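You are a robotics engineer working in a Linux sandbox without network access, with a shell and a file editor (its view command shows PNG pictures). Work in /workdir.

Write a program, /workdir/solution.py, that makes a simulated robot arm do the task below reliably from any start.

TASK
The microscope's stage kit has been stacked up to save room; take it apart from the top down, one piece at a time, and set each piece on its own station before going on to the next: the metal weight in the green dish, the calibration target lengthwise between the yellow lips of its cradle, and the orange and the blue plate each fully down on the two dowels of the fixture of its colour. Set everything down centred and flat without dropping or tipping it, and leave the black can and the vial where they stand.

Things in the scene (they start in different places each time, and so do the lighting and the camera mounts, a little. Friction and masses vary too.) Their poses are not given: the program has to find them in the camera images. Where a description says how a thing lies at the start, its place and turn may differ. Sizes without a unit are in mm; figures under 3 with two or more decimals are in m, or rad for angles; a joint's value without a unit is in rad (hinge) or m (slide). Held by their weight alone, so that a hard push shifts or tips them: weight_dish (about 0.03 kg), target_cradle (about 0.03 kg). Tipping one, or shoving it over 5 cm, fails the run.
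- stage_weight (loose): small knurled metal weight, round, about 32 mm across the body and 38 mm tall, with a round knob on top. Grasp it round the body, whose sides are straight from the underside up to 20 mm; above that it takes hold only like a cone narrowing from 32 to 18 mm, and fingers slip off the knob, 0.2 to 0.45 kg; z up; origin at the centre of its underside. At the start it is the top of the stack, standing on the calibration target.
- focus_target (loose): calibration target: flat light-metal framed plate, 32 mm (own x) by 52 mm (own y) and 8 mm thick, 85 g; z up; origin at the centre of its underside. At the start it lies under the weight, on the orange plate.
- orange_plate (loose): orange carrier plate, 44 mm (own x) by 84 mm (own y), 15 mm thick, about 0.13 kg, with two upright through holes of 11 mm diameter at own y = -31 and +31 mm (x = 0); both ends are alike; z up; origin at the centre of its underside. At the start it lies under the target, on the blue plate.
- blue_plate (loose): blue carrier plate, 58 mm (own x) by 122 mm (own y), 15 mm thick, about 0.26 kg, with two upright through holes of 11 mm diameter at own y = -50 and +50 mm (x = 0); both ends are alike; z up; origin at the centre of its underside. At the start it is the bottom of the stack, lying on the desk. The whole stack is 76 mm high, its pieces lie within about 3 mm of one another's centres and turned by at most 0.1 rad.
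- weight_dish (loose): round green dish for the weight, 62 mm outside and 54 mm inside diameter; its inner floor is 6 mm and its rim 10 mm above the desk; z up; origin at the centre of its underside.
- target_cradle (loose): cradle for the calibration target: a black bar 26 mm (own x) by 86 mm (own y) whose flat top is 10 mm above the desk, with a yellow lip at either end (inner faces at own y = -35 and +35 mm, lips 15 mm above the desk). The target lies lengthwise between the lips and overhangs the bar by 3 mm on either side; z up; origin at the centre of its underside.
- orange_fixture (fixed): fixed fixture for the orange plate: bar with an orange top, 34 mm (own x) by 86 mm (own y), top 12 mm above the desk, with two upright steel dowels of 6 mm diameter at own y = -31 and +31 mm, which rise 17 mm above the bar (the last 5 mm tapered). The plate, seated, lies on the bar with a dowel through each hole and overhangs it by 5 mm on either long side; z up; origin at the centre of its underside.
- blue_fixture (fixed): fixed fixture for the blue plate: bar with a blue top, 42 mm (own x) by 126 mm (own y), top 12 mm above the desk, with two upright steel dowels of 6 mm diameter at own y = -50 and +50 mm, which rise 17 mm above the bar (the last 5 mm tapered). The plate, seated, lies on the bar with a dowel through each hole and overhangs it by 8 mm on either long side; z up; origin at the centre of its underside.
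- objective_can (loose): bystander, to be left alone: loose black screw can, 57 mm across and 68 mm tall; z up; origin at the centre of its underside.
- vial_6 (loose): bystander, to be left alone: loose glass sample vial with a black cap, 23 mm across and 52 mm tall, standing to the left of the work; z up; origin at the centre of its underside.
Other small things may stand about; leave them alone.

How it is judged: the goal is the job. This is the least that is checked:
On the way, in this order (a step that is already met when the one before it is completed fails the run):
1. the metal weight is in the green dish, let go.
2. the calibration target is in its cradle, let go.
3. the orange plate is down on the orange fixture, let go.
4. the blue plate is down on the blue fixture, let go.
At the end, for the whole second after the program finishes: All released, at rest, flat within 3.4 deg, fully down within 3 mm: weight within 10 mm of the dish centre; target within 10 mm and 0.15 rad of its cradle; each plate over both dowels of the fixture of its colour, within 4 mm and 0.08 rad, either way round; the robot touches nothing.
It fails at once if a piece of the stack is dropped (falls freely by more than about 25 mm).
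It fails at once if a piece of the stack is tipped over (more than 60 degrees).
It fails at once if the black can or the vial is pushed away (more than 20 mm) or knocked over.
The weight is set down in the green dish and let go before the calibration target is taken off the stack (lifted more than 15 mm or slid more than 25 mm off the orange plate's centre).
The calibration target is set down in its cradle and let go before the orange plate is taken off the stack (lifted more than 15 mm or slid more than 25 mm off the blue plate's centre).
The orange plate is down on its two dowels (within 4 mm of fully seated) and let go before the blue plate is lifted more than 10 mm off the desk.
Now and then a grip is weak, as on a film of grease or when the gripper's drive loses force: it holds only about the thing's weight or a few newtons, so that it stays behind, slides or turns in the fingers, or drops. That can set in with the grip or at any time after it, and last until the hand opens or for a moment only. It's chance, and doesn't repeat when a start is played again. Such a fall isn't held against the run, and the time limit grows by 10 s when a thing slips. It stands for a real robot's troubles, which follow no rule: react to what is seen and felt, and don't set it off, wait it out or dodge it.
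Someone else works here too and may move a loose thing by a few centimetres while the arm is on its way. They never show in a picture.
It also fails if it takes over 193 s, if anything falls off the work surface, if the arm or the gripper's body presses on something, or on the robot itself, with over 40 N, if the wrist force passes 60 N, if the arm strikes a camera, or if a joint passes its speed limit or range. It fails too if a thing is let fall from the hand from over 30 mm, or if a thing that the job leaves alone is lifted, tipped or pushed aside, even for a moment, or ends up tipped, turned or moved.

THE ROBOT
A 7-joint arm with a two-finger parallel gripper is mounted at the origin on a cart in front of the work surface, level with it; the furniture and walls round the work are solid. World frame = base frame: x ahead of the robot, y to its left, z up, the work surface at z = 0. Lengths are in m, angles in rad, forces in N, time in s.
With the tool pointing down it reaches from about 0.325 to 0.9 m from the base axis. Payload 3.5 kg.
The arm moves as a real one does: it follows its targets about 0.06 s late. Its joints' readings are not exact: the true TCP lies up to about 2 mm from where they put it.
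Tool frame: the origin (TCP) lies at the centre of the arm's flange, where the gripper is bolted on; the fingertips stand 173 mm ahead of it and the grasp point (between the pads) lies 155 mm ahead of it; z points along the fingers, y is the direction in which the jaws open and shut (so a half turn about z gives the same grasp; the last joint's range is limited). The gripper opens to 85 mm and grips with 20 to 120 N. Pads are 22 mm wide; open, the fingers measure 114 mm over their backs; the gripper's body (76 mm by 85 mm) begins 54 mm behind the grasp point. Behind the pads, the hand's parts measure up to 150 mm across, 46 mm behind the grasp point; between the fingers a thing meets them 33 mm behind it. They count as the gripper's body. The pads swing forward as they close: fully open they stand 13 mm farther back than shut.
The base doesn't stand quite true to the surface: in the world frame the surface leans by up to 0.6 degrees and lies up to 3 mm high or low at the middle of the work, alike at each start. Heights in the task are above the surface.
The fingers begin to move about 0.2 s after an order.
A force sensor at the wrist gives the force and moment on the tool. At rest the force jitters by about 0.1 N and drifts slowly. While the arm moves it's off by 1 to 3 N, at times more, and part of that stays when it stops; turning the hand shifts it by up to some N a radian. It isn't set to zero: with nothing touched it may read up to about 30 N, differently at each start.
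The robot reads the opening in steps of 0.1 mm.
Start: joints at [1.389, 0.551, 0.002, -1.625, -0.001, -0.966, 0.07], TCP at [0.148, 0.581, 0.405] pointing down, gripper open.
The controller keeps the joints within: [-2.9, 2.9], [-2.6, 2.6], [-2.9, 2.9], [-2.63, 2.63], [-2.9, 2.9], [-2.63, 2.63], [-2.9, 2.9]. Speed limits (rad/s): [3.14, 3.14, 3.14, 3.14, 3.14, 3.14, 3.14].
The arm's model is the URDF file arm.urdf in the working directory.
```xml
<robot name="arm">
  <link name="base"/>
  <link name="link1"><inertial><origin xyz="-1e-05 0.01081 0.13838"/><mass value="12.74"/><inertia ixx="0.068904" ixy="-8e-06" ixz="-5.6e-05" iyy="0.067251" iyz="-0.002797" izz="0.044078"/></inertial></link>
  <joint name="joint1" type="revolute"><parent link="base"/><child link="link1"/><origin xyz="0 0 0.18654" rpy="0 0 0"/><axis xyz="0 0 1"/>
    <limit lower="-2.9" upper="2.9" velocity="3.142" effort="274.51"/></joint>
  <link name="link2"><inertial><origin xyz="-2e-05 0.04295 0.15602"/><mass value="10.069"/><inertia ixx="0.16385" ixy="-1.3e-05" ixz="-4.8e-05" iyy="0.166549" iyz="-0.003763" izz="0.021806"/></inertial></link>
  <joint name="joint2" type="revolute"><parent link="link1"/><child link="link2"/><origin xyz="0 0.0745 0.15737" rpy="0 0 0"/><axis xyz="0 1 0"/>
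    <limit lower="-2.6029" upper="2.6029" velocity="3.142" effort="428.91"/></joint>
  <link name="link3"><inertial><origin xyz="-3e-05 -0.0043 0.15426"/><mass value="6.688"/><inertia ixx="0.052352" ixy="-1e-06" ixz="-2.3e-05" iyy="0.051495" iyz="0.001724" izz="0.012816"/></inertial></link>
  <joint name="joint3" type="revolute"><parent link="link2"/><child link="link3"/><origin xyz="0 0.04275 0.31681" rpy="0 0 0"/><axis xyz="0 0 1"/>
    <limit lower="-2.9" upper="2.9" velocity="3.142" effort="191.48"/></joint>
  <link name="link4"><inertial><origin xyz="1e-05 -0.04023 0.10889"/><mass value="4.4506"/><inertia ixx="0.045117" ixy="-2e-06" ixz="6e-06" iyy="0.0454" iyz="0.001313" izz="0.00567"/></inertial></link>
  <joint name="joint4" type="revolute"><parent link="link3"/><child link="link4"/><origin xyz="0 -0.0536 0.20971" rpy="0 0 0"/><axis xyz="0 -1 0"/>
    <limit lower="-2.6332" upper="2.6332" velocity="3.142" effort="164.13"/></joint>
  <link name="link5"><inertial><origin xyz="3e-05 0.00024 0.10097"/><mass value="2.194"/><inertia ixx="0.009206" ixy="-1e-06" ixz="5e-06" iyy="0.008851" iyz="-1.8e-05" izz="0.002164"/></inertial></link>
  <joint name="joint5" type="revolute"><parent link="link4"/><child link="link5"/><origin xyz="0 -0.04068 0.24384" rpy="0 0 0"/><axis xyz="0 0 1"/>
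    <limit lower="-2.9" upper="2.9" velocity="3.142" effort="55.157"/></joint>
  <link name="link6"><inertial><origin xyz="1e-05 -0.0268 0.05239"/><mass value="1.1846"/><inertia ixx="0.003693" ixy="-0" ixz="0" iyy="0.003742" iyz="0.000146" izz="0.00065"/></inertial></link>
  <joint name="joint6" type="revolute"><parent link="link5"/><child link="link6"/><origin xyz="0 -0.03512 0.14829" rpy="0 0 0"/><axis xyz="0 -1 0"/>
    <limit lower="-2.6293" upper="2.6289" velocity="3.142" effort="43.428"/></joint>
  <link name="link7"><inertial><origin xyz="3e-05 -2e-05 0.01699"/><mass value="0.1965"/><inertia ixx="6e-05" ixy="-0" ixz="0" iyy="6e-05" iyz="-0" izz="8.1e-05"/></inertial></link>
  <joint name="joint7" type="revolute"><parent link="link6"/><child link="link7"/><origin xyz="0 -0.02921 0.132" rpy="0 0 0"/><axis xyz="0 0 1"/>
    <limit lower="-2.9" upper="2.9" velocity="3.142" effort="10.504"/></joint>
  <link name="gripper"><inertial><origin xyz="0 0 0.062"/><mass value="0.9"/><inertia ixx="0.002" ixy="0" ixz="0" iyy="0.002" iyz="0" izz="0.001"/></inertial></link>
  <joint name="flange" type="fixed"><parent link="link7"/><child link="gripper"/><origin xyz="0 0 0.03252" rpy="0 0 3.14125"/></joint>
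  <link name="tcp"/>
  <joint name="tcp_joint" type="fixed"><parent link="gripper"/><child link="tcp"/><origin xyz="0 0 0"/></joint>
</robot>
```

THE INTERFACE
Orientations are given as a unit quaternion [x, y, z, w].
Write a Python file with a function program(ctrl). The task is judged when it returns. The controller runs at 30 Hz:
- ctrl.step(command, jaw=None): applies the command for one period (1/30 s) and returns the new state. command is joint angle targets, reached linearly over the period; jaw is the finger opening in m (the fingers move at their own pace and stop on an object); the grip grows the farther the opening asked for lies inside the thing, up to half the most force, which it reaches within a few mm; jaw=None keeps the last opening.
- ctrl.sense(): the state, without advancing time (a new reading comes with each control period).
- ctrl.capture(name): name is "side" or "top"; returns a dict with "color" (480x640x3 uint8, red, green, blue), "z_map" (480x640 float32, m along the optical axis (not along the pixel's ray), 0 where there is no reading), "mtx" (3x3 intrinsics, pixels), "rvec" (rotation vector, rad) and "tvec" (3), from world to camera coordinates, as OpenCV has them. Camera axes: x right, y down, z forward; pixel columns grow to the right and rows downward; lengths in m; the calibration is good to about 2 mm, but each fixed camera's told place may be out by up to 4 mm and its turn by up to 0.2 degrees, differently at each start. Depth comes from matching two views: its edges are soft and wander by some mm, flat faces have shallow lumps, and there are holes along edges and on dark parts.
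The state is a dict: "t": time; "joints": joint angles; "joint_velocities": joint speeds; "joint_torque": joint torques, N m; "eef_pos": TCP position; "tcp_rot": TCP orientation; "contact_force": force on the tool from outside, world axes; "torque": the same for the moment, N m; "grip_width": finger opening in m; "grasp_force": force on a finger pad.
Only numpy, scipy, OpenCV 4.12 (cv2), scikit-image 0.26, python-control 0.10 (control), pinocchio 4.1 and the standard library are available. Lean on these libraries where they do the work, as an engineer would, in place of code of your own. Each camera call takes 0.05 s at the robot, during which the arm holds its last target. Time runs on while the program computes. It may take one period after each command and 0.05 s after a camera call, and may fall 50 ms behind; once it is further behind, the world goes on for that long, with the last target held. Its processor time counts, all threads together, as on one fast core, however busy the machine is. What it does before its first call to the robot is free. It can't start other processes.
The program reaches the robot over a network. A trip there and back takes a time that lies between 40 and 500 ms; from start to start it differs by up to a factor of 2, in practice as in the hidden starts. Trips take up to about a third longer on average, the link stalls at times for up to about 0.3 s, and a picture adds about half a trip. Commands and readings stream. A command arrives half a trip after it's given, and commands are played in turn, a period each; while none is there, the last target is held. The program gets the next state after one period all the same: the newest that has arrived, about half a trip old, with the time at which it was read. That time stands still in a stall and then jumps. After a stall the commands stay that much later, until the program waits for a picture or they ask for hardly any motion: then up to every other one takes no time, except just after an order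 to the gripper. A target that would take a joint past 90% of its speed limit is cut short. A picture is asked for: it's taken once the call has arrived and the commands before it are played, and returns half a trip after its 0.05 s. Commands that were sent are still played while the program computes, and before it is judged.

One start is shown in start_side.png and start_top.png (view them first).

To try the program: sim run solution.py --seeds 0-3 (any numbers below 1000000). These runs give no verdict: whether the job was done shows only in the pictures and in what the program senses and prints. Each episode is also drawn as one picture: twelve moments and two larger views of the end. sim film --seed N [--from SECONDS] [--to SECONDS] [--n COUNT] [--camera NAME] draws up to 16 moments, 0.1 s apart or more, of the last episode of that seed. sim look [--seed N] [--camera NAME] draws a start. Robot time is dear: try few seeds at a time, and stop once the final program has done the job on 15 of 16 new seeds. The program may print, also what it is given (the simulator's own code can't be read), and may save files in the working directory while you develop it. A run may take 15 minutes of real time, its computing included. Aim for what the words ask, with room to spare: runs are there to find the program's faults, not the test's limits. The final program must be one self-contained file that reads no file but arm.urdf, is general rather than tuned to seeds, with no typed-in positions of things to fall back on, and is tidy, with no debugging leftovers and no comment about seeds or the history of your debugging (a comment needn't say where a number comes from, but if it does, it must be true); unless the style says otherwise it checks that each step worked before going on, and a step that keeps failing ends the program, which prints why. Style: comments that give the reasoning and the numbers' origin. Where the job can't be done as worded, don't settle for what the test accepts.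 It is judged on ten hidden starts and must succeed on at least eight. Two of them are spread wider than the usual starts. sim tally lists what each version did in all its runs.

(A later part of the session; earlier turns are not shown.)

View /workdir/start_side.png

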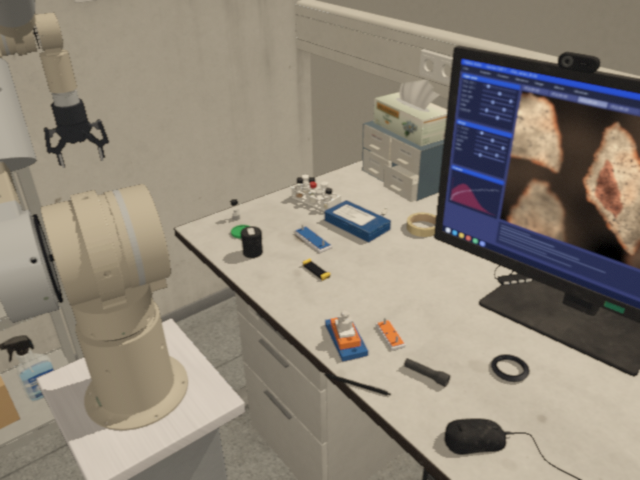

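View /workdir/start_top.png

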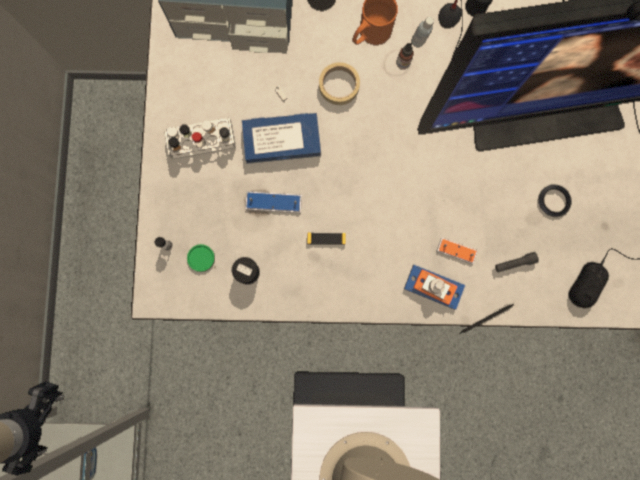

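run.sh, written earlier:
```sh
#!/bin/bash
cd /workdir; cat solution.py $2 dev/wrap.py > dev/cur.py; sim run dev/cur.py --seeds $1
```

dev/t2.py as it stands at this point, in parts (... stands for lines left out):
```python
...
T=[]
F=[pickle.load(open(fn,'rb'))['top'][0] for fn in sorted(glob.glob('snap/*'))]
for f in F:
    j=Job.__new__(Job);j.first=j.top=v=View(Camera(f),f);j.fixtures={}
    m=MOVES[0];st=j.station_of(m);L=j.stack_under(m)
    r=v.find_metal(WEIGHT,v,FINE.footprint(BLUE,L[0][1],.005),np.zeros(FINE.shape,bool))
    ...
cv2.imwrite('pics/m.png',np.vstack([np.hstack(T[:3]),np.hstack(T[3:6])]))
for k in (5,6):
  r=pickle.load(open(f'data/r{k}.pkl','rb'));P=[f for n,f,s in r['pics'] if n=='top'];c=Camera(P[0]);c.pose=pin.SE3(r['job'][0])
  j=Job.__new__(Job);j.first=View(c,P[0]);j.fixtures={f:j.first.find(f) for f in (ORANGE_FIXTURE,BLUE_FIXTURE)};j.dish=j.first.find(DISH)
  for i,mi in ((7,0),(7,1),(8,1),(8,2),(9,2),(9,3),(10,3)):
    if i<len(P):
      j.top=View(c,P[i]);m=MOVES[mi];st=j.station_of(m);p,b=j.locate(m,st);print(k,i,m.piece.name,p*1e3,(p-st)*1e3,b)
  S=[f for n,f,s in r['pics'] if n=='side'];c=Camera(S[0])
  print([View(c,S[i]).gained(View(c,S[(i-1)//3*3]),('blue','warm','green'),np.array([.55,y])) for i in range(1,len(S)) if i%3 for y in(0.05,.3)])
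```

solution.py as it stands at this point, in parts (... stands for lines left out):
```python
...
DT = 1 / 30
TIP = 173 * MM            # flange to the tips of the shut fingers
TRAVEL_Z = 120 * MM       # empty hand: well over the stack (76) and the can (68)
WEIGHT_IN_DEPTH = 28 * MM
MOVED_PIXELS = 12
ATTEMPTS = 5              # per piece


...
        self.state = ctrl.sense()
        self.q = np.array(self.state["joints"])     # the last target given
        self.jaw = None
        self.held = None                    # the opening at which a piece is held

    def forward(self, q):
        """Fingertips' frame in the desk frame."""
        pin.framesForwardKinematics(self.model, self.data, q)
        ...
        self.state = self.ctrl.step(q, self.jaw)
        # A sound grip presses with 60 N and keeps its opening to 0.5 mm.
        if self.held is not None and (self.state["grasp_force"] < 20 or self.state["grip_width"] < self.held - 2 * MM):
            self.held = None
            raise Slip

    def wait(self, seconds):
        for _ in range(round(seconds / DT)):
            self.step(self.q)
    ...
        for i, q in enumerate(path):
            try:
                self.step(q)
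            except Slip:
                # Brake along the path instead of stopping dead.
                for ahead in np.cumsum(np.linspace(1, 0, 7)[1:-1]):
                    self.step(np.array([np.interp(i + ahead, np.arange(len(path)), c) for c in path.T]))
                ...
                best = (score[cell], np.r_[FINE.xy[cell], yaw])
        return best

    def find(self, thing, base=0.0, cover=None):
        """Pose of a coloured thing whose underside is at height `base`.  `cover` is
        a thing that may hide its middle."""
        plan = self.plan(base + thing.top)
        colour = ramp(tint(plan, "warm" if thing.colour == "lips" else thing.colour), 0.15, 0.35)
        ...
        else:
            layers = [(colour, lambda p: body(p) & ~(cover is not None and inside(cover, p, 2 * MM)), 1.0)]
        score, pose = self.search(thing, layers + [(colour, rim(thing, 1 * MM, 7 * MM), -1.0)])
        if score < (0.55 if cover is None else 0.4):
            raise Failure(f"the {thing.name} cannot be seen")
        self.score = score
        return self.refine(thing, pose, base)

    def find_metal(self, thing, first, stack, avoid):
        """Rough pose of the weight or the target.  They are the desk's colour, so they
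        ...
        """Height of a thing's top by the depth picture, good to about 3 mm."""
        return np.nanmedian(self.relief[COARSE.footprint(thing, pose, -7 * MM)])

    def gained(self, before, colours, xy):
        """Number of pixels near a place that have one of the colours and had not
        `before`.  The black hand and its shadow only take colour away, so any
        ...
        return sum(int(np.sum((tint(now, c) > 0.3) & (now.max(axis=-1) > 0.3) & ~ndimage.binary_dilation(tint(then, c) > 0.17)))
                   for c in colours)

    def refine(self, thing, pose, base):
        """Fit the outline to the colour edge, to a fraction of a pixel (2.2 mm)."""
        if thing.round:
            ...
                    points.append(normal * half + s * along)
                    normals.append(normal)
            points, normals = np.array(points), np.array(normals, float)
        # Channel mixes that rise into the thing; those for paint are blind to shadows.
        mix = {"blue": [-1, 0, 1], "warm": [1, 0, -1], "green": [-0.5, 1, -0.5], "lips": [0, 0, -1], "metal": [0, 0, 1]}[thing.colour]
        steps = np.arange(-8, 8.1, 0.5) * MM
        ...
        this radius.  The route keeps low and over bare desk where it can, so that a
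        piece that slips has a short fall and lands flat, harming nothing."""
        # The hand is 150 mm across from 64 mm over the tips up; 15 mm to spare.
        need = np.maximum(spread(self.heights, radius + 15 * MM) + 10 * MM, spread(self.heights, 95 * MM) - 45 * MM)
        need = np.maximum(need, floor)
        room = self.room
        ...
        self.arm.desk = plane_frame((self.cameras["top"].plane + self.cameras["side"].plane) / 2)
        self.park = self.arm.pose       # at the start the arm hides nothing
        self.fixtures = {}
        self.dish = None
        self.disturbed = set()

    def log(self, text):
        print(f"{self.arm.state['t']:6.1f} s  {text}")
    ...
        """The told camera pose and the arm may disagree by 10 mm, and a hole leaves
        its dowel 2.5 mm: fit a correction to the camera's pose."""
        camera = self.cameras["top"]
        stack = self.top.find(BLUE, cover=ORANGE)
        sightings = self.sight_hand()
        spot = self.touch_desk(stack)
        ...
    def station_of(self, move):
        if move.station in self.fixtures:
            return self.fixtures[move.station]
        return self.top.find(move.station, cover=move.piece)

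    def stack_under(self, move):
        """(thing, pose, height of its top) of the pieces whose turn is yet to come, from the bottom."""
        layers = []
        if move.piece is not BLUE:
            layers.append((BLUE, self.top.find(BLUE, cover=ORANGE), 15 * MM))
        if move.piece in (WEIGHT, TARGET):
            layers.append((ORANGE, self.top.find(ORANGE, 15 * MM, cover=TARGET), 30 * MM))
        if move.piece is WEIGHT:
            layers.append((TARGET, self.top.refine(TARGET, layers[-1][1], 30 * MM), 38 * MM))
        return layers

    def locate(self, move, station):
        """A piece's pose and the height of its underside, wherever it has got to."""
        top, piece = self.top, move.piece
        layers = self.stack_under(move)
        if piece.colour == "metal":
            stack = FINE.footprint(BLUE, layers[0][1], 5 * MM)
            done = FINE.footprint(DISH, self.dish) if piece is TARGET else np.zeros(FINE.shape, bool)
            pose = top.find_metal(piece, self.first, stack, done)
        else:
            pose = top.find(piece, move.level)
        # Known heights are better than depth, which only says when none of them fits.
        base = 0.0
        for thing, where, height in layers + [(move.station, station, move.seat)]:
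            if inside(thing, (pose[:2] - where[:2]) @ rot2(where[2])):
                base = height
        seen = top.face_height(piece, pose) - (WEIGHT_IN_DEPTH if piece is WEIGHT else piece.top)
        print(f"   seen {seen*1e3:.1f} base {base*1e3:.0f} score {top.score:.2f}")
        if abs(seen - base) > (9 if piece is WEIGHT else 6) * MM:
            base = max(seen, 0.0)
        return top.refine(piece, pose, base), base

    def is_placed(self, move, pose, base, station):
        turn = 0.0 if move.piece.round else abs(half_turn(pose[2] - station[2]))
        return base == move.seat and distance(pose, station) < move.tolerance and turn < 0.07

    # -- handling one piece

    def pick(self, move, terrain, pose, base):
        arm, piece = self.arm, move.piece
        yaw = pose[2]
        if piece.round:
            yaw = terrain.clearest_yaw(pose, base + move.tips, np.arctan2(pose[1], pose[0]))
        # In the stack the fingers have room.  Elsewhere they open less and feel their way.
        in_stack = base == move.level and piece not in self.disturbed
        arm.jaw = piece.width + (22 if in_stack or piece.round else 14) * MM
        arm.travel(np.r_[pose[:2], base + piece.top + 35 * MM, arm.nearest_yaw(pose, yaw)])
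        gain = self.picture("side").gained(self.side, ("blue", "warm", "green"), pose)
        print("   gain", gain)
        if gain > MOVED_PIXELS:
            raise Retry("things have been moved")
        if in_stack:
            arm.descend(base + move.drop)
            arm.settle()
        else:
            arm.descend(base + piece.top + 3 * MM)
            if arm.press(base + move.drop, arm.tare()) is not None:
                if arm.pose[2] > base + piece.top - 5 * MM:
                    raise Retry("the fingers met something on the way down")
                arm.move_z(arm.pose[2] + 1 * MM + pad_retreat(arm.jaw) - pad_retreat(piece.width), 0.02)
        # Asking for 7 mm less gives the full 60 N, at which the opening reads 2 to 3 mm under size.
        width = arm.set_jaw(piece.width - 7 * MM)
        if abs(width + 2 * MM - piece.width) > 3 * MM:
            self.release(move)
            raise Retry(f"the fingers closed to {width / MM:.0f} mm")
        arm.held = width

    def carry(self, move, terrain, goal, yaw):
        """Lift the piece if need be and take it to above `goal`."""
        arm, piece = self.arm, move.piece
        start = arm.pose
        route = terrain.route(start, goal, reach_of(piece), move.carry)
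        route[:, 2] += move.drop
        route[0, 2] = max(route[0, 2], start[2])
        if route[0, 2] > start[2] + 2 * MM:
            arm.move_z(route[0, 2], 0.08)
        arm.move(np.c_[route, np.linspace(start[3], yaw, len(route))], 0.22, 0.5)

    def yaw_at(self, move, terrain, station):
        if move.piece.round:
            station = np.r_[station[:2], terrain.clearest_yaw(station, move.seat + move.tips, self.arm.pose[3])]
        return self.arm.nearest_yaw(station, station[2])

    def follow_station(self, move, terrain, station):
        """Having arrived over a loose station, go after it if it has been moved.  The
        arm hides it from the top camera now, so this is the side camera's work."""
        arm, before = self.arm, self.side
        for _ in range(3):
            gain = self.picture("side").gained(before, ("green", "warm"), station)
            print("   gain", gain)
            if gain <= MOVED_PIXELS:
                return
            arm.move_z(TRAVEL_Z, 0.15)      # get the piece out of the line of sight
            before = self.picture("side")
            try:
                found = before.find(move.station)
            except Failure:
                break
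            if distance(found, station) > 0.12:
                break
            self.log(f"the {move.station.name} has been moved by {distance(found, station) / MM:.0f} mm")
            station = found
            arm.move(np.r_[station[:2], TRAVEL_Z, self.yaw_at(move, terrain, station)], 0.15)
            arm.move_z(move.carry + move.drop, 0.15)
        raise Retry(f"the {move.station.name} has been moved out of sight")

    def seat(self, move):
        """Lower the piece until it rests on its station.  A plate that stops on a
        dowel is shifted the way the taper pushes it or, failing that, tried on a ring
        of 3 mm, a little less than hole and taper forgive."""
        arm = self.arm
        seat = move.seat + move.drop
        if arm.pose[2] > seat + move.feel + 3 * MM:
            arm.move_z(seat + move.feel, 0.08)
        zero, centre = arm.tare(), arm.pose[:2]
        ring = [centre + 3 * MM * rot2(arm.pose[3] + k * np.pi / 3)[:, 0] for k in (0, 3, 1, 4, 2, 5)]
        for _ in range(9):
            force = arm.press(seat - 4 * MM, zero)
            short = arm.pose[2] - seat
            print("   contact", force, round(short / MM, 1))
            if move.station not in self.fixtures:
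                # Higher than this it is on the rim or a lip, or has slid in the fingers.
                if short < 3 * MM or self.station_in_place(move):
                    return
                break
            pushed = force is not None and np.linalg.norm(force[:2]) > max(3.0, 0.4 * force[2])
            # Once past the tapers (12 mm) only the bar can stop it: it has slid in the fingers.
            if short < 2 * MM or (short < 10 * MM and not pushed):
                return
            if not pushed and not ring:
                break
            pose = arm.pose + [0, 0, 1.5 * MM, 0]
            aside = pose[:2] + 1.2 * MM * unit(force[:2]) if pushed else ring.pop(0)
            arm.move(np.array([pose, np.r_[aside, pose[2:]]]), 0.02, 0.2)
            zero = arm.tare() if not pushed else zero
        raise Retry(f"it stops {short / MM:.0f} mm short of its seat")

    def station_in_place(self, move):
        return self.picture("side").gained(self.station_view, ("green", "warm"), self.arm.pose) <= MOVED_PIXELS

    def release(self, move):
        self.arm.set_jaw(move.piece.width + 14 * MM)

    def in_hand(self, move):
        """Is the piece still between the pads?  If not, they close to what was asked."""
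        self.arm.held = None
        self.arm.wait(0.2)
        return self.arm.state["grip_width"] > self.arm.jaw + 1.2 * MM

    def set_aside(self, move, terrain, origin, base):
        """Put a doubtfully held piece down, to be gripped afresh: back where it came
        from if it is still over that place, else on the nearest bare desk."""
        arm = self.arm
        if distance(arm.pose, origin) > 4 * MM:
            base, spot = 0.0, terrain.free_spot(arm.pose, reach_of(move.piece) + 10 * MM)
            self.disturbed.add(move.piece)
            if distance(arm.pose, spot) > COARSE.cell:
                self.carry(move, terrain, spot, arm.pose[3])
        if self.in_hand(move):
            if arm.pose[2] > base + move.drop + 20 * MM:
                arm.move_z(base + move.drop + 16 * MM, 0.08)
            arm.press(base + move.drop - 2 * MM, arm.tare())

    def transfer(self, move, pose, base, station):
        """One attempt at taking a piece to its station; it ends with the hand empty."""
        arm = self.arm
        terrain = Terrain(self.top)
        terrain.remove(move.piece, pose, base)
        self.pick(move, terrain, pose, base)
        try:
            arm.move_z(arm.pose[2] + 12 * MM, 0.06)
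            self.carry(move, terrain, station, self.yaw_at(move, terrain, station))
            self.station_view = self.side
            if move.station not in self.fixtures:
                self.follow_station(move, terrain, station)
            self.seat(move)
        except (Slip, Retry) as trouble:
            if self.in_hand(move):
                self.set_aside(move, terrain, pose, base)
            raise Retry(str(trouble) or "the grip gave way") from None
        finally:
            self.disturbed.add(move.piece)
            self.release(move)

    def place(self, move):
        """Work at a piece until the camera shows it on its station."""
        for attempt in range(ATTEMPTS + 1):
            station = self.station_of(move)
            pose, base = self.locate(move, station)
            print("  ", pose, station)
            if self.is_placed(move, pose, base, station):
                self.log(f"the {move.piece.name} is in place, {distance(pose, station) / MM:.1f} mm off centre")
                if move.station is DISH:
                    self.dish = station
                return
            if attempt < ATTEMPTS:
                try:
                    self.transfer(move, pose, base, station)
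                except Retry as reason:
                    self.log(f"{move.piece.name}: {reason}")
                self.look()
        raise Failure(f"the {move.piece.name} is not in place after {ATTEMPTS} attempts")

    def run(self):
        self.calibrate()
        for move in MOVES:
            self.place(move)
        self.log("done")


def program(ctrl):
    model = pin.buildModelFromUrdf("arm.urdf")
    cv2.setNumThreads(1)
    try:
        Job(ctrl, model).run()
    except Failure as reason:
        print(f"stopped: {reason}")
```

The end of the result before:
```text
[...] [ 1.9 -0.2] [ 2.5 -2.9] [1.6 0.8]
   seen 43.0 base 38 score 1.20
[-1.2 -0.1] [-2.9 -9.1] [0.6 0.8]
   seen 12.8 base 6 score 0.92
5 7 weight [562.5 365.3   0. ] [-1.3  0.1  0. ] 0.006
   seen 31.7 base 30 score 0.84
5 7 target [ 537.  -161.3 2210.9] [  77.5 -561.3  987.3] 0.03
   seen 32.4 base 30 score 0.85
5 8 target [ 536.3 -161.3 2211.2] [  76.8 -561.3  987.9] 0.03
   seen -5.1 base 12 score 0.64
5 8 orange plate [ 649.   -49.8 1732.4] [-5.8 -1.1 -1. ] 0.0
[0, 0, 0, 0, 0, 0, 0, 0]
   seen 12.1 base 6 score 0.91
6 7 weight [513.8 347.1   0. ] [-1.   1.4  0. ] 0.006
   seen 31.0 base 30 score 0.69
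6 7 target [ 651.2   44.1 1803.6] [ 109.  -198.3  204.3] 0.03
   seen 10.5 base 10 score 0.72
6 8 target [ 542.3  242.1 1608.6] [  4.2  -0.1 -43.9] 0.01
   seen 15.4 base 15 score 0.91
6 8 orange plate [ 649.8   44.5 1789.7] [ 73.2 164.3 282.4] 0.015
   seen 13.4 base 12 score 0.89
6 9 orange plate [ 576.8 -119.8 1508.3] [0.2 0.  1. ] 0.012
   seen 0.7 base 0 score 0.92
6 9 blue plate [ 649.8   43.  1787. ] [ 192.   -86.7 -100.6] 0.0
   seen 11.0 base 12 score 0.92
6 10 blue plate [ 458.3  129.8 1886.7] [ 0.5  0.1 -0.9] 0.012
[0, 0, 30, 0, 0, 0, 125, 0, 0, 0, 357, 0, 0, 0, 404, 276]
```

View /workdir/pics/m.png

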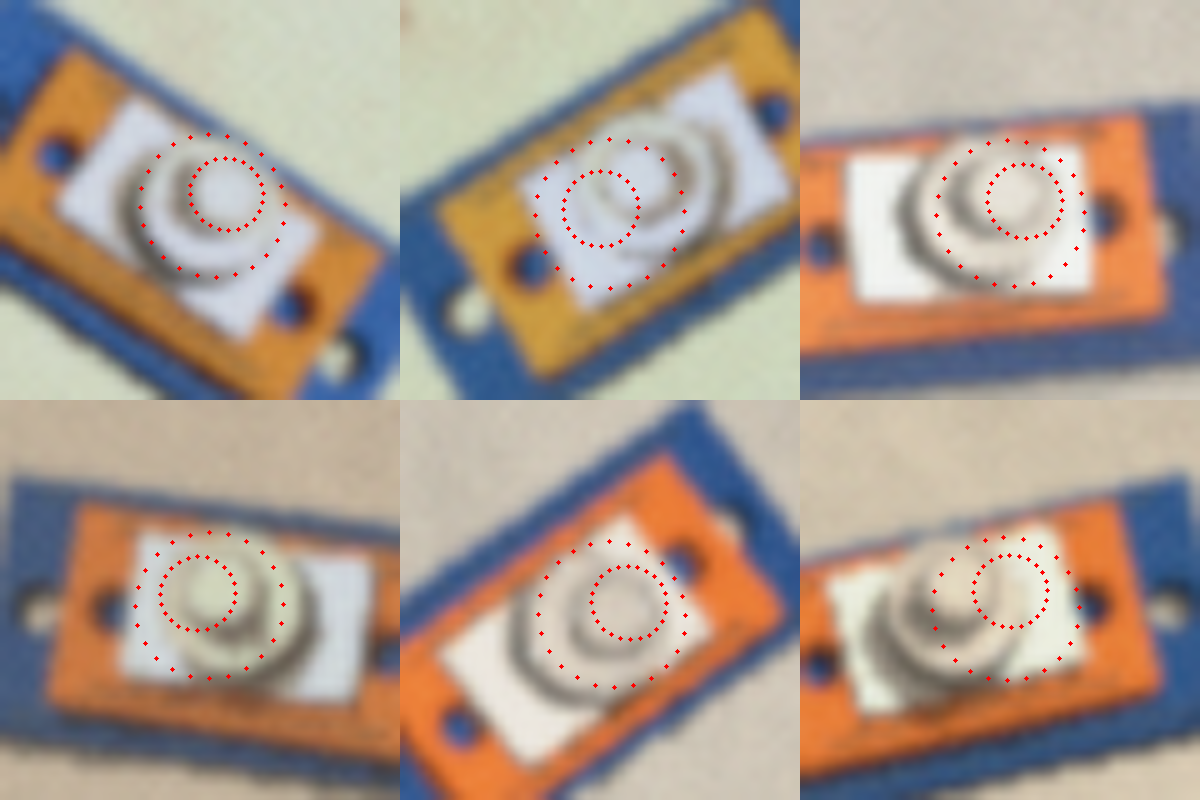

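```bash
cd /workdir; python - <<'E'
s=open('solution.py').read()
def rep(a,b):
    global s
    assert s.count(a)==1,(a,s.count(a)); s=s.replace(a,b)
rep("WEIGHT_IN_DEPTH = 28 * MM\nMOVED_PIXELS = 12\n","WEIGHT_IN_DEPTH = 34 * MM  # the 38 mm weight's height as the depth picture rounds it off\n")
a=s.index("    def gained(");b=s.index("    def refine(")
s=s[:a]+'''    def region(self, xy, half, height):
        """Mask of the pixels that a square box standing on the desk covers."""
        corners = np.array([[xy[0] + dx, xy[1] + dy, z] for dx in (-half, half) for dy in (-half, half) for z in (0, height)])
        hull = cv2.convexHull(np.round(project(self.camera.pose, self.camera.mtx, corners)).astype(np.int32))
        return cv2.fillConvexPoly(np.zeros(self.depth.shape, np.uint8), hull, 1) > 0

    def shows_move(self, before, colours, region):
        """Has something of these colours been moved within a region?  The hand and its
        shadow only take colour away, so pixels that have gained it are the sign."""
        low = ~(cloud(self.camera.pose, self.camera.mtx, self.depth)[..., 2] > 90 * MM)    # not the beige arm
        gained = 0
        for colour in colours:
            had = ndimage.binary_dilation(tint(before.rgb, colour) > 0.17)
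            gained += np.sum(region & low & ~had & (tint(self.rgb, colour) > 0.3) & (self.rgb.max(axis=-1) > 0.3))
        print("   gain", gained)
        return gained > 8       # one of the cradle's lips, the smallest mark, covers about 25

'''+s[b:]
rep("def find(self, thing, base=0.0, cover=None):","def find(self, thing, base=0.0, cover=None, least=0.5):")
rep('''a thing that may hide its middle."""''','''a thing that may hide its middle, `least` the template score that will do."""''')
rep("score < (0.55 if cover is None else 0.4)","score < least")
rep("        return self.refine(thing, pose, base)\n","        return self.refine(thing, pose, base, cover)\n")
rep("def refine(self, thing, pose, base):","def refine(self, thing, pose, base, cover=None):")
rep('''        # Channel mixes that rise''','''        if cover is not None:
            bare = ~inside(cover, points, 5 * MM)
            points, normals = points[bare], normals[bare]
        # Channel mixes that rise''')
rep("spread(self.heights, radius + 15 * MM) + 10 * MM","spread(self.heights, radius + 15 * MM) + 14 * MM")
rep("        self.dish = None\n        self.disturbed = set()\n","        self.placed = {}                # piece: its pose on its station\n")
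rep("stack = self.top.find(BLUE, cover=ORANGE)","stack = self.top.find(BLUE, cover=ORANGE, least=0.4)")
a=s.index("    def stack_under");b=s.index("def program(")
s=s[:a]+'''    def stack_under(self, move):
        """(thing, pose, height of its top) of the pieces whose turn is yet to come, from the bottom."""
        layers = []
        if move.piece in self.placed:
            return layers
        if move.piece is not BLUE:
            layers.append((BLUE, self.top.find(BLUE, cover=ORANGE, least=0.4), 15 * MM))
        if move.piece in (WEIGHT, TARGET):
            layers.append((ORANGE, self.top.find(ORANGE, 15 * MM, cover=TARGET, least=0.4), 30 * MM))
        if move.piece is WEIGHT:
            layers.append((TARGET, self.top.refine(TARGET, layers[-1][1], 30 * MM), 38 * MM))
        return layers

    def locate(self, move, station):
        """A piece's pose and the height of its underside, wherever it has got to."""
        top, piece = self.top, move.piece
        layers = self.stack_under(move)
        if piece.colour == "metal":
            nowhere = np.zeros(FINE.shape, bool)
            stack = FINE.footprint(BLUE, layers[0][1], 5 * MM) if layers else nowhere
            other = TARGET if piece is WEIGHT else WEIGHT
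            avoid = FINE.footprint(other, self.placed[other], 12 * MM) if other in self.placed else nowhere
            pose = top.find_metal(piece, self.first, stack, avoid)
        else:
            # A plate scores about 0.9, its bare fixture 0.65.
            pose = top.find(piece, move.level, least=0.7)
        # Known heights are better than depth, which only says when none of them fits.
        base = 0.0
        for thing, where, height in layers + [(move.station, station, move.seat)]:
            if inside(thing, (pose[:2] - where[:2]) @ rot2(where[2])):
                base = height
        seen = top.face_height(piece, pose) - (WEIGHT_IN_DEPTH if piece is WEIGHT else piece.top)
        print(f"   seen {seen*1e3:.1f} base {base*1e3:.0f} score {top.score:.2f}")
        if abs(seen - base) > (9 if piece is WEIGHT else 6) * MM:
            base = max(seen, 0.0)
        if piece is not WEIGHT or base == move.seat:
            return top.refine(piece, pose, base), base
        # Outside the dish the weight has no edge to fit.  Depth has it to about 3 mm;
        # the middle of the target, if it stands there, is a second opinion as good.
        if base == move.level and distance(pose, layers[-1][1]) < 6 * MM:
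            pose[:2] = (pose[:2] + layers[-1][1][:2]) / 2
        return pose, base

    def is_placed(self, move, pose, base, station):
        """At its seat's height, and off by less than the tolerance all along its length?"""
        turn = 0.0 if move.piece.round else half_turn(pose[2] - station[2])
        ends = np.outer([-1, 1], rot2(station[2])[:, 1]) * turn * 0.4 * move.piece.length
        off = np.linalg.norm(pose[:2] - station[:2] + ends, axis=1).max()
        return base == move.seat and off < move.tolerance and abs(turn) < 0.09

    # -- handling one piece

    def pick(self, move, terrain, pose, base, by_feel):
        """Grip a piece.  `by_feel` is for one that may lie close to something else."""
        arm, piece = self.arm, move.piece
        yaw = pose[2]
        if piece.round:
            yaw = terrain.clearest_yaw(pose, base + move.tips, np.arctan2(pose[1], pose[0]))
        arm.jaw = piece.width + (14 if by_feel and not piece.round else 22) * MM
        arm.travel(np.r_[pose[:2], base + piece.top + 35 * MM, arm.nearest_yaw(pose, yaw)])
        side = self.picture("side")
        if side.shows_move(self.side, ("blue", "warm", "green"), side.region(pose, 0.1, 30 * MM)):
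            raise Retry("things have been moved")
        if by_feel:
            arm.descend(base + piece.top + 3 * MM)
            if arm.press(base + move.drop, arm.tare()) is not None:
                if arm.pose[2] + pad_retreat(arm.jaw) > base + piece.top - 5 * MM:
                    raise Retry("the fingers met something on the way down")
                arm.move_z(arm.pose[2] + 1 * MM + pad_retreat(arm.jaw) - pad_retreat(piece.width), 0.02)
        else:
            arm.descend(base + move.drop)
            arm.settle()
        # Asking for 7 mm less gives the full 60 N, at which the opening reads 2 to 3 mm under size.
        width = arm.set_jaw(piece.width - 7 * MM)
        if abs(width + 2 * MM - piece.width) > 3 * MM:
            self.release(move)
            raise Retry(f"the fingers closed to {width / MM:.0f} mm")
        arm.held = width

    def lift(self, move):
        """Rise until the pads would be off a piece that stayed behind, and let the
        readings catch up, so that such a piece is not dragged off the stack."""
        self.arm.move_z(self.arm.pose[2] + move.piece.top - move.tips + 7 * MM, 0.06)
        self.arm.settle()

    def carry(self, move, terrain, goal, yaw):
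        """Take the piece to above `goal`, slowly enough for the weight not to topple if it falls."""
        arm = self.arm
        start = arm.pose
        route = terrain.route(start, goal, reach_of(move.piece), move.carry)
        route[:, 2] += move.drop
        route[0, 2] = max(route[0, 2], start[2])
        if route[0, 2] > start[2] + 2 * MM:
            arm.move_z(route[0, 2], 0.08)
        arm.move(np.c_[route, np.linspace(start[3], yaw, len(route))], 0.2, 0.5)

    def yaw_at(self, move, terrain, station):
        yaw = station[2]
        if move.piece.round:
            yaw = terrain.clearest_yaw(station, move.seat + move.tips, self.arm.pose[3])
        return self.arm.nearest_yaw(station, yaw)

    def follow_station(self, move, terrain, station, origin):
        """Having arrived over a loose station, go after it if it has been moved.  The
        arm hides it from the top camera now, so this is the side camera's work."""
        arm, before = self.arm, self.side
        for _ in range(3):
            side = self.picture("side")
            # Lifting the piece has bared orange at its origin: that is no move.
            region = side.region(station, 0.1, 15 * MM)
            if move.station is CRADLE:
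                region &= ~side.region(origin, 35 * MM, 40 * MM)
            if not side.shows_move(before, ["green" if move.station is DISH else "warm"], region):
                return
            arm.move_z(TRAVEL_Z, 0.15)      # get the piece out of the line of sight
            before = self.picture("side")
            try:
                found = before.find(move.station, least=0.6)
            except Failure:
                break
            if distance(found, station) > 0.12:
                break
            self.log(f"the {move.station.name} has been moved by {distance(found, station) / MM:.0f} mm")
            station = found
            arm.move(np.r_[station[:2], TRAVEL_Z, self.yaw_at(move, terrain, station)], 0.15)
            arm.move_z(move.carry + move.drop, 0.15)
        raise Retry(f"the {move.station.name} has been moved out of sight")

    def seat(self, move):
        """Lower the piece until it rests on its station.  A plate that stops on a
        dowel is shifted the way the taper pushes it or, failing that, tried on a ring
        of 3 mm, a little more than the holes' play."""
        arm = self.arm
        seat = move.seat + move.drop
        if arm.pose[2] > seat + move.feel + 3 * MM:
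            arm.move_z(seat + move.feel, 0.08)
        zero, centre = arm.tare(), arm.pose[:2]
        ring = [centre + 3 * MM * rot2(arm.pose[3] + k * np.pi / 3)[:, 0] for k in (0, 3, 1, 4, 2, 5)]
        for _ in range(10):
            force = arm.press(seat - 4 * MM, zero)
            short = arm.pose[2] - seat
            print("   contact", force, round(short / MM, 1))
            if force is None or move.station not in self.fixtures or not arm.holding:
                return      # the next look tells how it lies
            pushed = np.linalg.norm(force[:2]) > max(3.0, 0.4 * force[2])
            # Below the tapers (12 mm) only the bar can stop it: it has slid in the fingers.
            if short < 2 * MM or (short < 10 * MM and not pushed):
                return
            if not pushed and not ring:
                break
            pose = arm.pose + [0, 0, 1.5 * MM, 0]
            aside = pose[:2] + 1.2 * MM * unit(force[:2]) if pushed else ring.pop(0)
            arm.move(np.array([pose, np.r_[aside, pose[2:]]]), 0.02, 0.2)
            arm.wait(0.4)       # until the readings show the load gone
        raise Retry(f"it stops {short / MM:.0f} mm short of its seat")

    def release(self, move):
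        self.arm.set_jaw(move.piece.width + 14 * MM)

    def set_aside(self, move, terrain, origin, base):
        """Put a doubtfully held piece down, to be gripped afresh: back where it came
        from if it is still over that place, else on the nearest bare desk."""
        arm = self.arm
        arm.held = None
        if distance(arm.pose, origin) > 4 * MM:
            base, spot = 0.0, terrain.free_spot(arm.pose, reach_of(move.piece) + 10 * MM)
            if distance(arm.pose, spot) > COARSE.cell:
                self.carry(move, terrain, spot, arm.pose[3])
        if arm.holding and arm.pose[2] > base + move.drop + 20 * MM:
            arm.move_z(base + move.drop + 16 * MM, 0.08)
        if arm.holding:
            arm.press(base + move.drop - 2 * MM, arm.tare())

    def transfer(self, move, pose, base, station, by_feel):
        """One attempt at taking a piece to its station; it ends with the hand empty."""
        arm = self.arm
        terrain = Terrain(self.top)
        terrain.remove(move.piece, pose, base)
        self.pick(move, terrain, pose, base, by_feel)
        try:
            self.lift(move)
            self.carry(move, terrain, station, self.yaw_at(move, terrain, station))
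            if move.station not in self.fixtures:
                self.follow_station(move, terrain, station, pose)
            try:
                self.seat(move)
            except Slip as slip:
                # Over its station, the best way down is the one it is on.
                self.log(f"{move.piece.name}: {slip}")
                if arm.holding:
                    self.seat(move)
        except (Slip, Retry) as trouble:
            self.log(f"{move.piece.name}: {trouble}")
            if arm.holding:
                self.set_aside(move, terrain, pose, base)
        self.release(move)

    def place(self, move):
        """Work at a piece until the top camera shows it on its station."""
        for attempt in range(ATTEMPTS + 1):
            station = self.station_of(move)
            pose, base = self.locate(move, station)
            print("  ", pose.round(4), station.round(4))
            if self.is_placed(move, pose, base, station):
                self.log(f"the {move.piece.name} is in place, {distance(pose, station) / MM:.1f} mm off centre")
                self.placed[move.piece] = pose
                return
            if attempt < ATTEMPTS:
                try:
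                    self.transfer(move, pose, base, station, by_feel=attempt > 0 or move.piece in self.placed)
                except Retry as trouble:
                    self.log(f"{move.piece.name}: {trouble}")
                self.look()
        raise Failure(f"the {move.piece.name} is not in place after {ATTEMPTS} attempts")

    def run(self):
        self.calibrate()
        # The second round checks that later work has disturbed nothing.
        for move in MOVES + MOVES[:-1]:
            self.place(move)
        self.log("done")


'''+s[b:]
rep('''            self.held = None
            raise Slip
''','''            self.held = None
            raise Slip("the grip gave way")
''')
rep('''    def wait(self, seconds):''','''    @property
    def holding(self):
        """Is something between the pads?  If not, they close to what was asked."""
        return self.state["grip_width"] > self.jaw + 1.5 * MM

    def wait(self, seconds):''')
rep('''        return self.top.find(move.station, cover=move.piece)''','''        return self.top.find(move.station, cover=move.piece)''')
rep('''            except Slip:
                # Brake along the path instead of stopping dead.''','''            except Slip:
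                # Brake along the path instead of stopping dead.''')
open('solution.py','w').write(s)
E
sed -i 's/j.fixtures={}$/j.fixtures={};j.placed={}/; s/j.dish=j.first.find(DISH)/j.placed={}/; s/^  S=\[.*//; s/^  print(\[View.*//; s/(8,2),/(8,2) if k==6 else (8,1),/' dev/t2.py; sed -i 's/print(k,i,m.piece.name,p\*1e3,(p-st)\*1e3,b)/print(k,i,m.piece.name,p*1e3,st*1e3,(p-st)*1e3,b);j.placed.update({WEIGHT:p} if mi==0 else {})/' dev/t2.py; python dev/t2.py; time dev/run.sh 2-5
```

```text
   seen 37.6 base 38 score 1.14
[-1.  -1.7] [-0.5 -0.8] [0.1 0.2]
   seen 38.9 base 38 score 1.16
[-2.1  1.3] [-1.1  0.7] [0.2 0.2]
   seen 39.8 base 38 score 1.17
[ 1.4 -0.8] [ 0.7 -0.4] [0.4 0.2]
   seen 34.9 base 38 score 1.19
[2.7 0.8] [1.3 0.4] [0.2 0.2]
   seen 36.0 base 38 score 1.17
[ 1.9 -0.2] [ 1.  -0.1] [0.4 0.2]
   seen 37.0 base 38 score 1.20
[-1.2 -0.1] [-0.6 -0. ] [0.2 0.3]
   seen 6.8 base 6 score 0.92
5 7 weight [562.5 365.3   0. ] [563.8 365.3   0. ] [-1.3  0.1  0. ] 0.006
   seen 31.7 base 30 score 0.84
5 7 target [ 537.  -161.3 2210.9] [ 459.6  400.2 1225.3] [  77.4 -561.5  985.6] 0.03
   seen 32.4 base 30 score 0.85
5 8 target [ 536.3 -161.3 2211.2] [ 459.6  400.2 1223.1] [  76.7 -561.6  988.1] 0.03
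   seen 32.4 base 30 score 0.85
5 8 target [ 536.3 -161.3 2211.2] [ 459.6  400.2 1223.1] [  76.7 -561.6  988.1] 0.03
   seen 6.1 base 6 score 0.91
6 7 weight [513.8 347.1   0. ] [514.8 345.7   0. ] [-1.   1.4  0. ] 0.006
   seen 31.0 base 30 score 0.69
6 7 target [ 651.2   44.1 1803.6] [ 542.3  242.5 1596.2] [ 109.  -198.4  207.4] 0.03
   seen 10.5 base 10 score 0.72
6 8 target [ 542.3  242.1 1608.6] [ 542.3  242.4 1595.7] [ 0.1 -0.4 12.9] 0.01
   seen 15.4 base 15 score 0.91
6 8 orange plate [ 649.8   44.5 1789.7] [ 576.5 -119.8 1507.3] [ 73.2 164.3 282.4] 0.015
   seen 13.4 base 12 score 0.89
6 9 orange plate [ 576.8 -119.8 1508.3] [ 576.5 -119.8 1507.3] [0.2 0.  1. ] 0.012
   seen 0.7 base 0 score 0.92
6 9 blue plate [ 649.8   43.  1787. ] [ 457.8  129.7 1887.6] [ 192.   -86.7 -100.6] 0.0
   seen 11.0 base 12 score 0.92
6 10 blue plate [ 458.3  129.8 1886.7] [ 457.8  129.7 1887.6] [ 0.5  0.1 -0.9] 0.012
seed 2: ran (98.62 s, 8.18 s of it while the program computed)
  peaks (forces smoothed over 0.04 s; joint_speed as a share of its limit): {'wrist_N': 23.32, 'joint_speed': 0.65}; upsets: ['weight_dish was moved 19 mm at 5.1 s']
  printed:
      20.2 s  camera fitted to the hand within 0.3 mm
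       seen 39.0 base 38 score 1.24
       [0.5844 0.3207 0.    ] [ 0.4219 -0.128   0.    ]
       gain 0
       gain 126
      32.2 s  the dish has been moved by 19 mm
       gain 0
       contact [-0.21947575  2.33267953 12.44825673] 2.5
       seen 1.9 base 6 score 0.87
       [ 0.4397 -0.1364  0.    ] [ 0.4386 -0.1371  0.    ]
      41.9 s  the weight is in place, 1.3 mm off centre
       seen 30.7 base 30 score 0.76
       [0.5848 0.3195 1.3342] [ 0.5857 -0.0722  1.3267]
       gain 0
       gain 0
       contact [-0.81111168 -0.30849846  4.31240453] 0.2
       seen 9.2 base 10 score 0.81
       [ 0.5862 -0.0719  1.3215] [ 0.5857 -0.0724  1.3252]
      58.5 s  the target is in place, 0.6 mm off centre
       seen 15.4 base 15 score 0.94
       [0.5834 0.3193 1.3178] [0.4315 0.0907 1.2621]
       gain 0
       contact [-1.45274376  2.77134205 17.40978406] 1.9
       seen 10.9 base 12 score 0.95
       [0.4319 0.0903 1.2623] [0.4315 0.0907 1.2621]
      78.1 s  the orange plate is in place, 0.6 mm off centre
       seen 0.8 base 0 score 0.94
       [0.5833 0.3207 1.356 ] [0.4215 0.2872 1.2864]
       gain 0
       contact [0.04547811 0.89983509 5.29640634] 1.4
       seen 11.5 base 12 score 0.98
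       [0.4216 0.2875 1.2866] [0.4215 0.2872 1.2864]
      95.9 s  the blue plate is in place, 0.4 mm off centre
       seen 4.3 base 6 score 0.89
       [ 0.4396 -0.1364  0.    ] [ 0.4386 -0.1371  0.    ]
      95.9 s  the weight is in place, 1.2 mm off centre
       seen 10.8 base 10 score 0.83
       [ 0.5862 -0.0719  1.3253] [ 0.5856 -0.0723  1.3252]
      95.9 s  the target is in place, 0.7 mm off centre
       seen 11.0 base 12 score 0.95
       [0.4319 0.0903 1.2624] [0.4315 0.0907 1.2621]
      95.9 s  the orange plate is in place, 0.6 mm off centre
      95.9 s  done
    record 3890
seed 3: ran (93.56 s, 8.09 s of it while the program computed)
  peaks (forces smoothed over 0.04 s; joint_speed as a share of its limit): {'wrist_N': 18.45, 'joint_speed': 0.68}; upsets: ['weight_dish was moved 25 mm at 4.6 s']
  printed:
      17.5 s  camera fitted to the hand within 0.4 mm
       seen 34.7 base 38 score 1.17
       [0.5049 0.026  0.    ] [ 0.5999 -0.1479  0.    ]
       gain 0
       gain 154
      28.0 s  the dish has been moved by 25 mm
       gain 0
       contact [-0.28476586  0.57067928  2.01389086] -0.2
       seen 4.8 base 6 score 0.85
       [ 0.5859 -0.1265  0.    ] [ 0.587  -0.1266  0.    ]
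      37.9 s  the weight is in place, 1.1 mm off centre
       seen 26.5 base 30 score 0.81
       [0.5038 0.026  1.6255] [0.4756 0.3029 1.5835]
       gain 0
       gain 0
       contact [-3.45065785 -0.15837685 17.03965072] 1.3
       seen 11.6 base 10 score 0.78
       [0.4755 0.3035 1.5942] [0.4756 0.3029 1.5839]
      53.4 s  the target is in place, 0.6 mm off centre
       seen 10.8 base 15 score 0.90
       [0.5035 0.0242 1.6249] [0.6247 0.0955 1.3345]
       gain 0
       contact [-2.85297011  1.00967832 14.91879346] 0.4
       seen 11.6 base 12 score 0.91
       [0.6248 0.0957 1.334 ] [0.6247 0.0955 1.3345]
      72.2 s  the orange plate is in place, 0.2 mm off centre
       seen -2.6 base 0 score 0.95
       [0.5055 0.0235 1.6791] [ 0.4272 -0.0818  1.6284]
       gain 0
       contact [-0.55741628  2.57374853 18.73913721] 0.2
       seen 13.0 base 12 score 0.87
       [ 0.4277 -0.082   1.6278] [ 0.4272 -0.0818  1.6284]
      90.9 s  the blue plate is in place, 0.5 mm off centre
       seen 3.7 base 6 score 0.86
       [ 0.5859 -0.1265  0.    ] [ 0.587  -0.1266  0.    ]
      90.9 s  the weight is in place, 1.1 mm off centre
       seen 10.4 base 10 score 0.78
       [0.4755 0.3035 1.59  ] [0.4756 0.3028 1.5814]
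      90.9 s  the target is in place, 0.7 mm off centre
       seen 10.9 base 12 score 0.91
       [0.6248 0.0957 1.3335] [0.6247 0.0955 1.3345]
      90.9 s  the orange plate is in place, 0.2 mm off centre
      90.9 s  done
    record 5481
seed 4: ran (149.33 s, 9.1 s of it while the program computed)
  peaks (forces smoothed over 0.04 s; joint_speed as a share of its limit): {'wrist_N': 22.36, 'joint_speed': 0.65}
  printed:
      18.1 s  camera fitted to the hand within 0.2 mm
       seen 36.8 base 38 score 1.20
       [ 0.6848 -0.0557  0.    ] [ 0.4719 -0.1817  0.    ]
       gain 0
       gain 0
       contact [-1.18808864  2.12889262 11.57407655] 0.9
       seen 2.6 base 6 score 0.93
       [ 0.4734 -0.1815  0.    ] [ 0.4719 -0.1817  0.    ]
      43.1 s  the weight is in place, 1.5 mm off centre
       seen 29.1 base 30 score 0.81
       [ 0.6857 -0.0553  0.6273] [0.3855 0.2515 1.5606]
       gain 0
       gain 0
       contact [-3.13965309  1.47177004 20.45694016] -0.6
       seen 9.1 base 10 score 0.83
       [0.3857 0.2586 1.5627] [0.3855 0.2515 1.561 ]
       gain 0
       gain 0
       contact [-1.4651866   0.76338846  9.22653222] 0.3
       seen 10.0 base 10 score 0.80
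       [0.3856 0.252  1.5569] [0.3855 0.2515 1.5626]
      84.3 s  the target is in place, 0.5 mm off centre
       seen 13.8 base 15 score 0.93
       [ 0.687  -0.0569  0.5692] [ 0.4811 -0.0235  1.3435]
       gain 0
       contact [-1.23727229 -7.86376607  1.29966138] 14.1
       contact [-4.16656972 -2.49053205 22.68626107] 2.7
       seen 11.3 base 12 score 0.97
       [ 0.4822 -0.0213  1.3323] [ 0.4811 -0.0235  1.3435]
     115.3 s  the orange plate is in place, 2.5 mm off centre
       seen -2.1 base 0 score 0.95
       [ 0.6862 -0.0574  0.5504] [0.5474 0.4127 1.2799]
       gain 0
       contact [-1.86479163  0.29710067 10.08719613] 3.9
       seen 11.0 base 12 score 0.97
       [0.5472 0.4146 1.283 ] [0.5474 0.4127 1.2799]
     146.7 s  the blue plate is in place, 2.0 mm off centre
       seen 4.7 base 6 score 0.93
       [ 0.4734 -0.1815  0.    ] [ 0.4718 -0.1817  0.    ]
     146.7 s  the weight is in place, 1.5 mm off centre
       seen 9.4 base 10 score 0.76
       [0.3857 0.2519 1.5573] [0.3855 0.2515 1.5624]
     146.7 s  the target is in place, 0.5 mm off centre
       seen 10.4 base 12 score 0.97
       [ 0.4822 -0.0213  1.3321] [ 0.4811 -0.0235  1.3435]
     146.7 s  the orange plate is in place, 2.4 mm off centre
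     146.7 s  done
    record 5415
seed 5: ran (101.82 s, 7.89 s of it while the program computed)
  peaks (forces smoothed over 0.04 s; joint_speed as a share of its limit): {'wrist_N': 29.84, 'joint_speed': 0.65}
  printed:
      20.4 s  camera fitted to the hand within 0.2 mm
       seen 36.7 base 38 score 1.16
       [ 0.5198 -0.1389  0.    ] [0.6175 0.0905 0.    ]
       gain 0
       gain 0
       contact [-2.99665419  1.40063619 16.08707099] 0.2
       seen 5.3 base 6 score 0.90
       [0.6172 0.0906 0.    ] [0.6175 0.0905 0.    ]
      39.2 s  the weight is in place, 0.3 mm off centre
       seen 31.5 base 30 score 0.72
       [ 0.5196 -0.1379  0.9211] [0.391  0.4053 1.3801]
       gain 0
       gain 0
       contact [-0.40766072 -0.27852735  5.69345393] 0.4
       seen 8.0 base 10 score 0.77
       [0.3908 0.4052 1.3707] [0.391  0.4053 1.3807]
      56.8 s  the target is in place, 0.3 mm off centre
       seen 14.4 base 15 score 0.92
       [ 0.5185 -0.1369  0.9604] [ 0.6197 -0.1518  1.2543]
       gain 0
       contact [-1.11945352  1.25654658 11.1718218 ] 0.2
       seen 9.3 base 12 score 0.90
       [ 0.6196 -0.1516  1.2576] [ 0.6197 -0.1518  1.2543]
      77.5 s  the orange plate is in place, 0.2 mm off centre
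       seen -0.1 base 0 score 0.97
       [ 0.5209 -0.1371  0.935 ] [0.5206 0.1928 1.4204]
       gain 0
       contact [-0.72755604  0.73978705  8.22210019] 0.4
       seen 11.3 base 12 score 0.98
       [0.5211 0.1927 1.4203] [0.5206 0.1928 1.4204]
      99.1 s  the blue plate is in place, 0.5 mm off centre
       seen 4.2 base 6 score 0.92
       [0.6172 0.0906 0.    ] [0.6175 0.0905 0.    ]
      99.1 s  the weight is in place, 0.3 mm off centre
       seen 9.3 base 10 score 0.75
       [0.3908 0.4052 1.37  ] [0.391  0.4053 1.3815]
      99.1 s  the target is in place, 0.3 mm off centre
       seen 10.8 base 12 score 0.90
       [ 0.6196 -0.1516  1.2577] [ 0.6197 -0.1518  1.2543]
      99.1 s  the orange plate is in place, 0.2 mm off centre
      99.1 s  done
    record 2209
seed 2 drawn, picture: /workdir/pics/film_27_2.png
seed 3 drawn, picture: /workdir/pics/film_27_3.png
seed 4 drawn, picture: /workdir/pics/film_27_4.png
seed 5 drawn, picture: /workdir/pics/film_27_5.png
4 run

real	3m40.548s
user	0m0.037s
sys	0m0.011s
```

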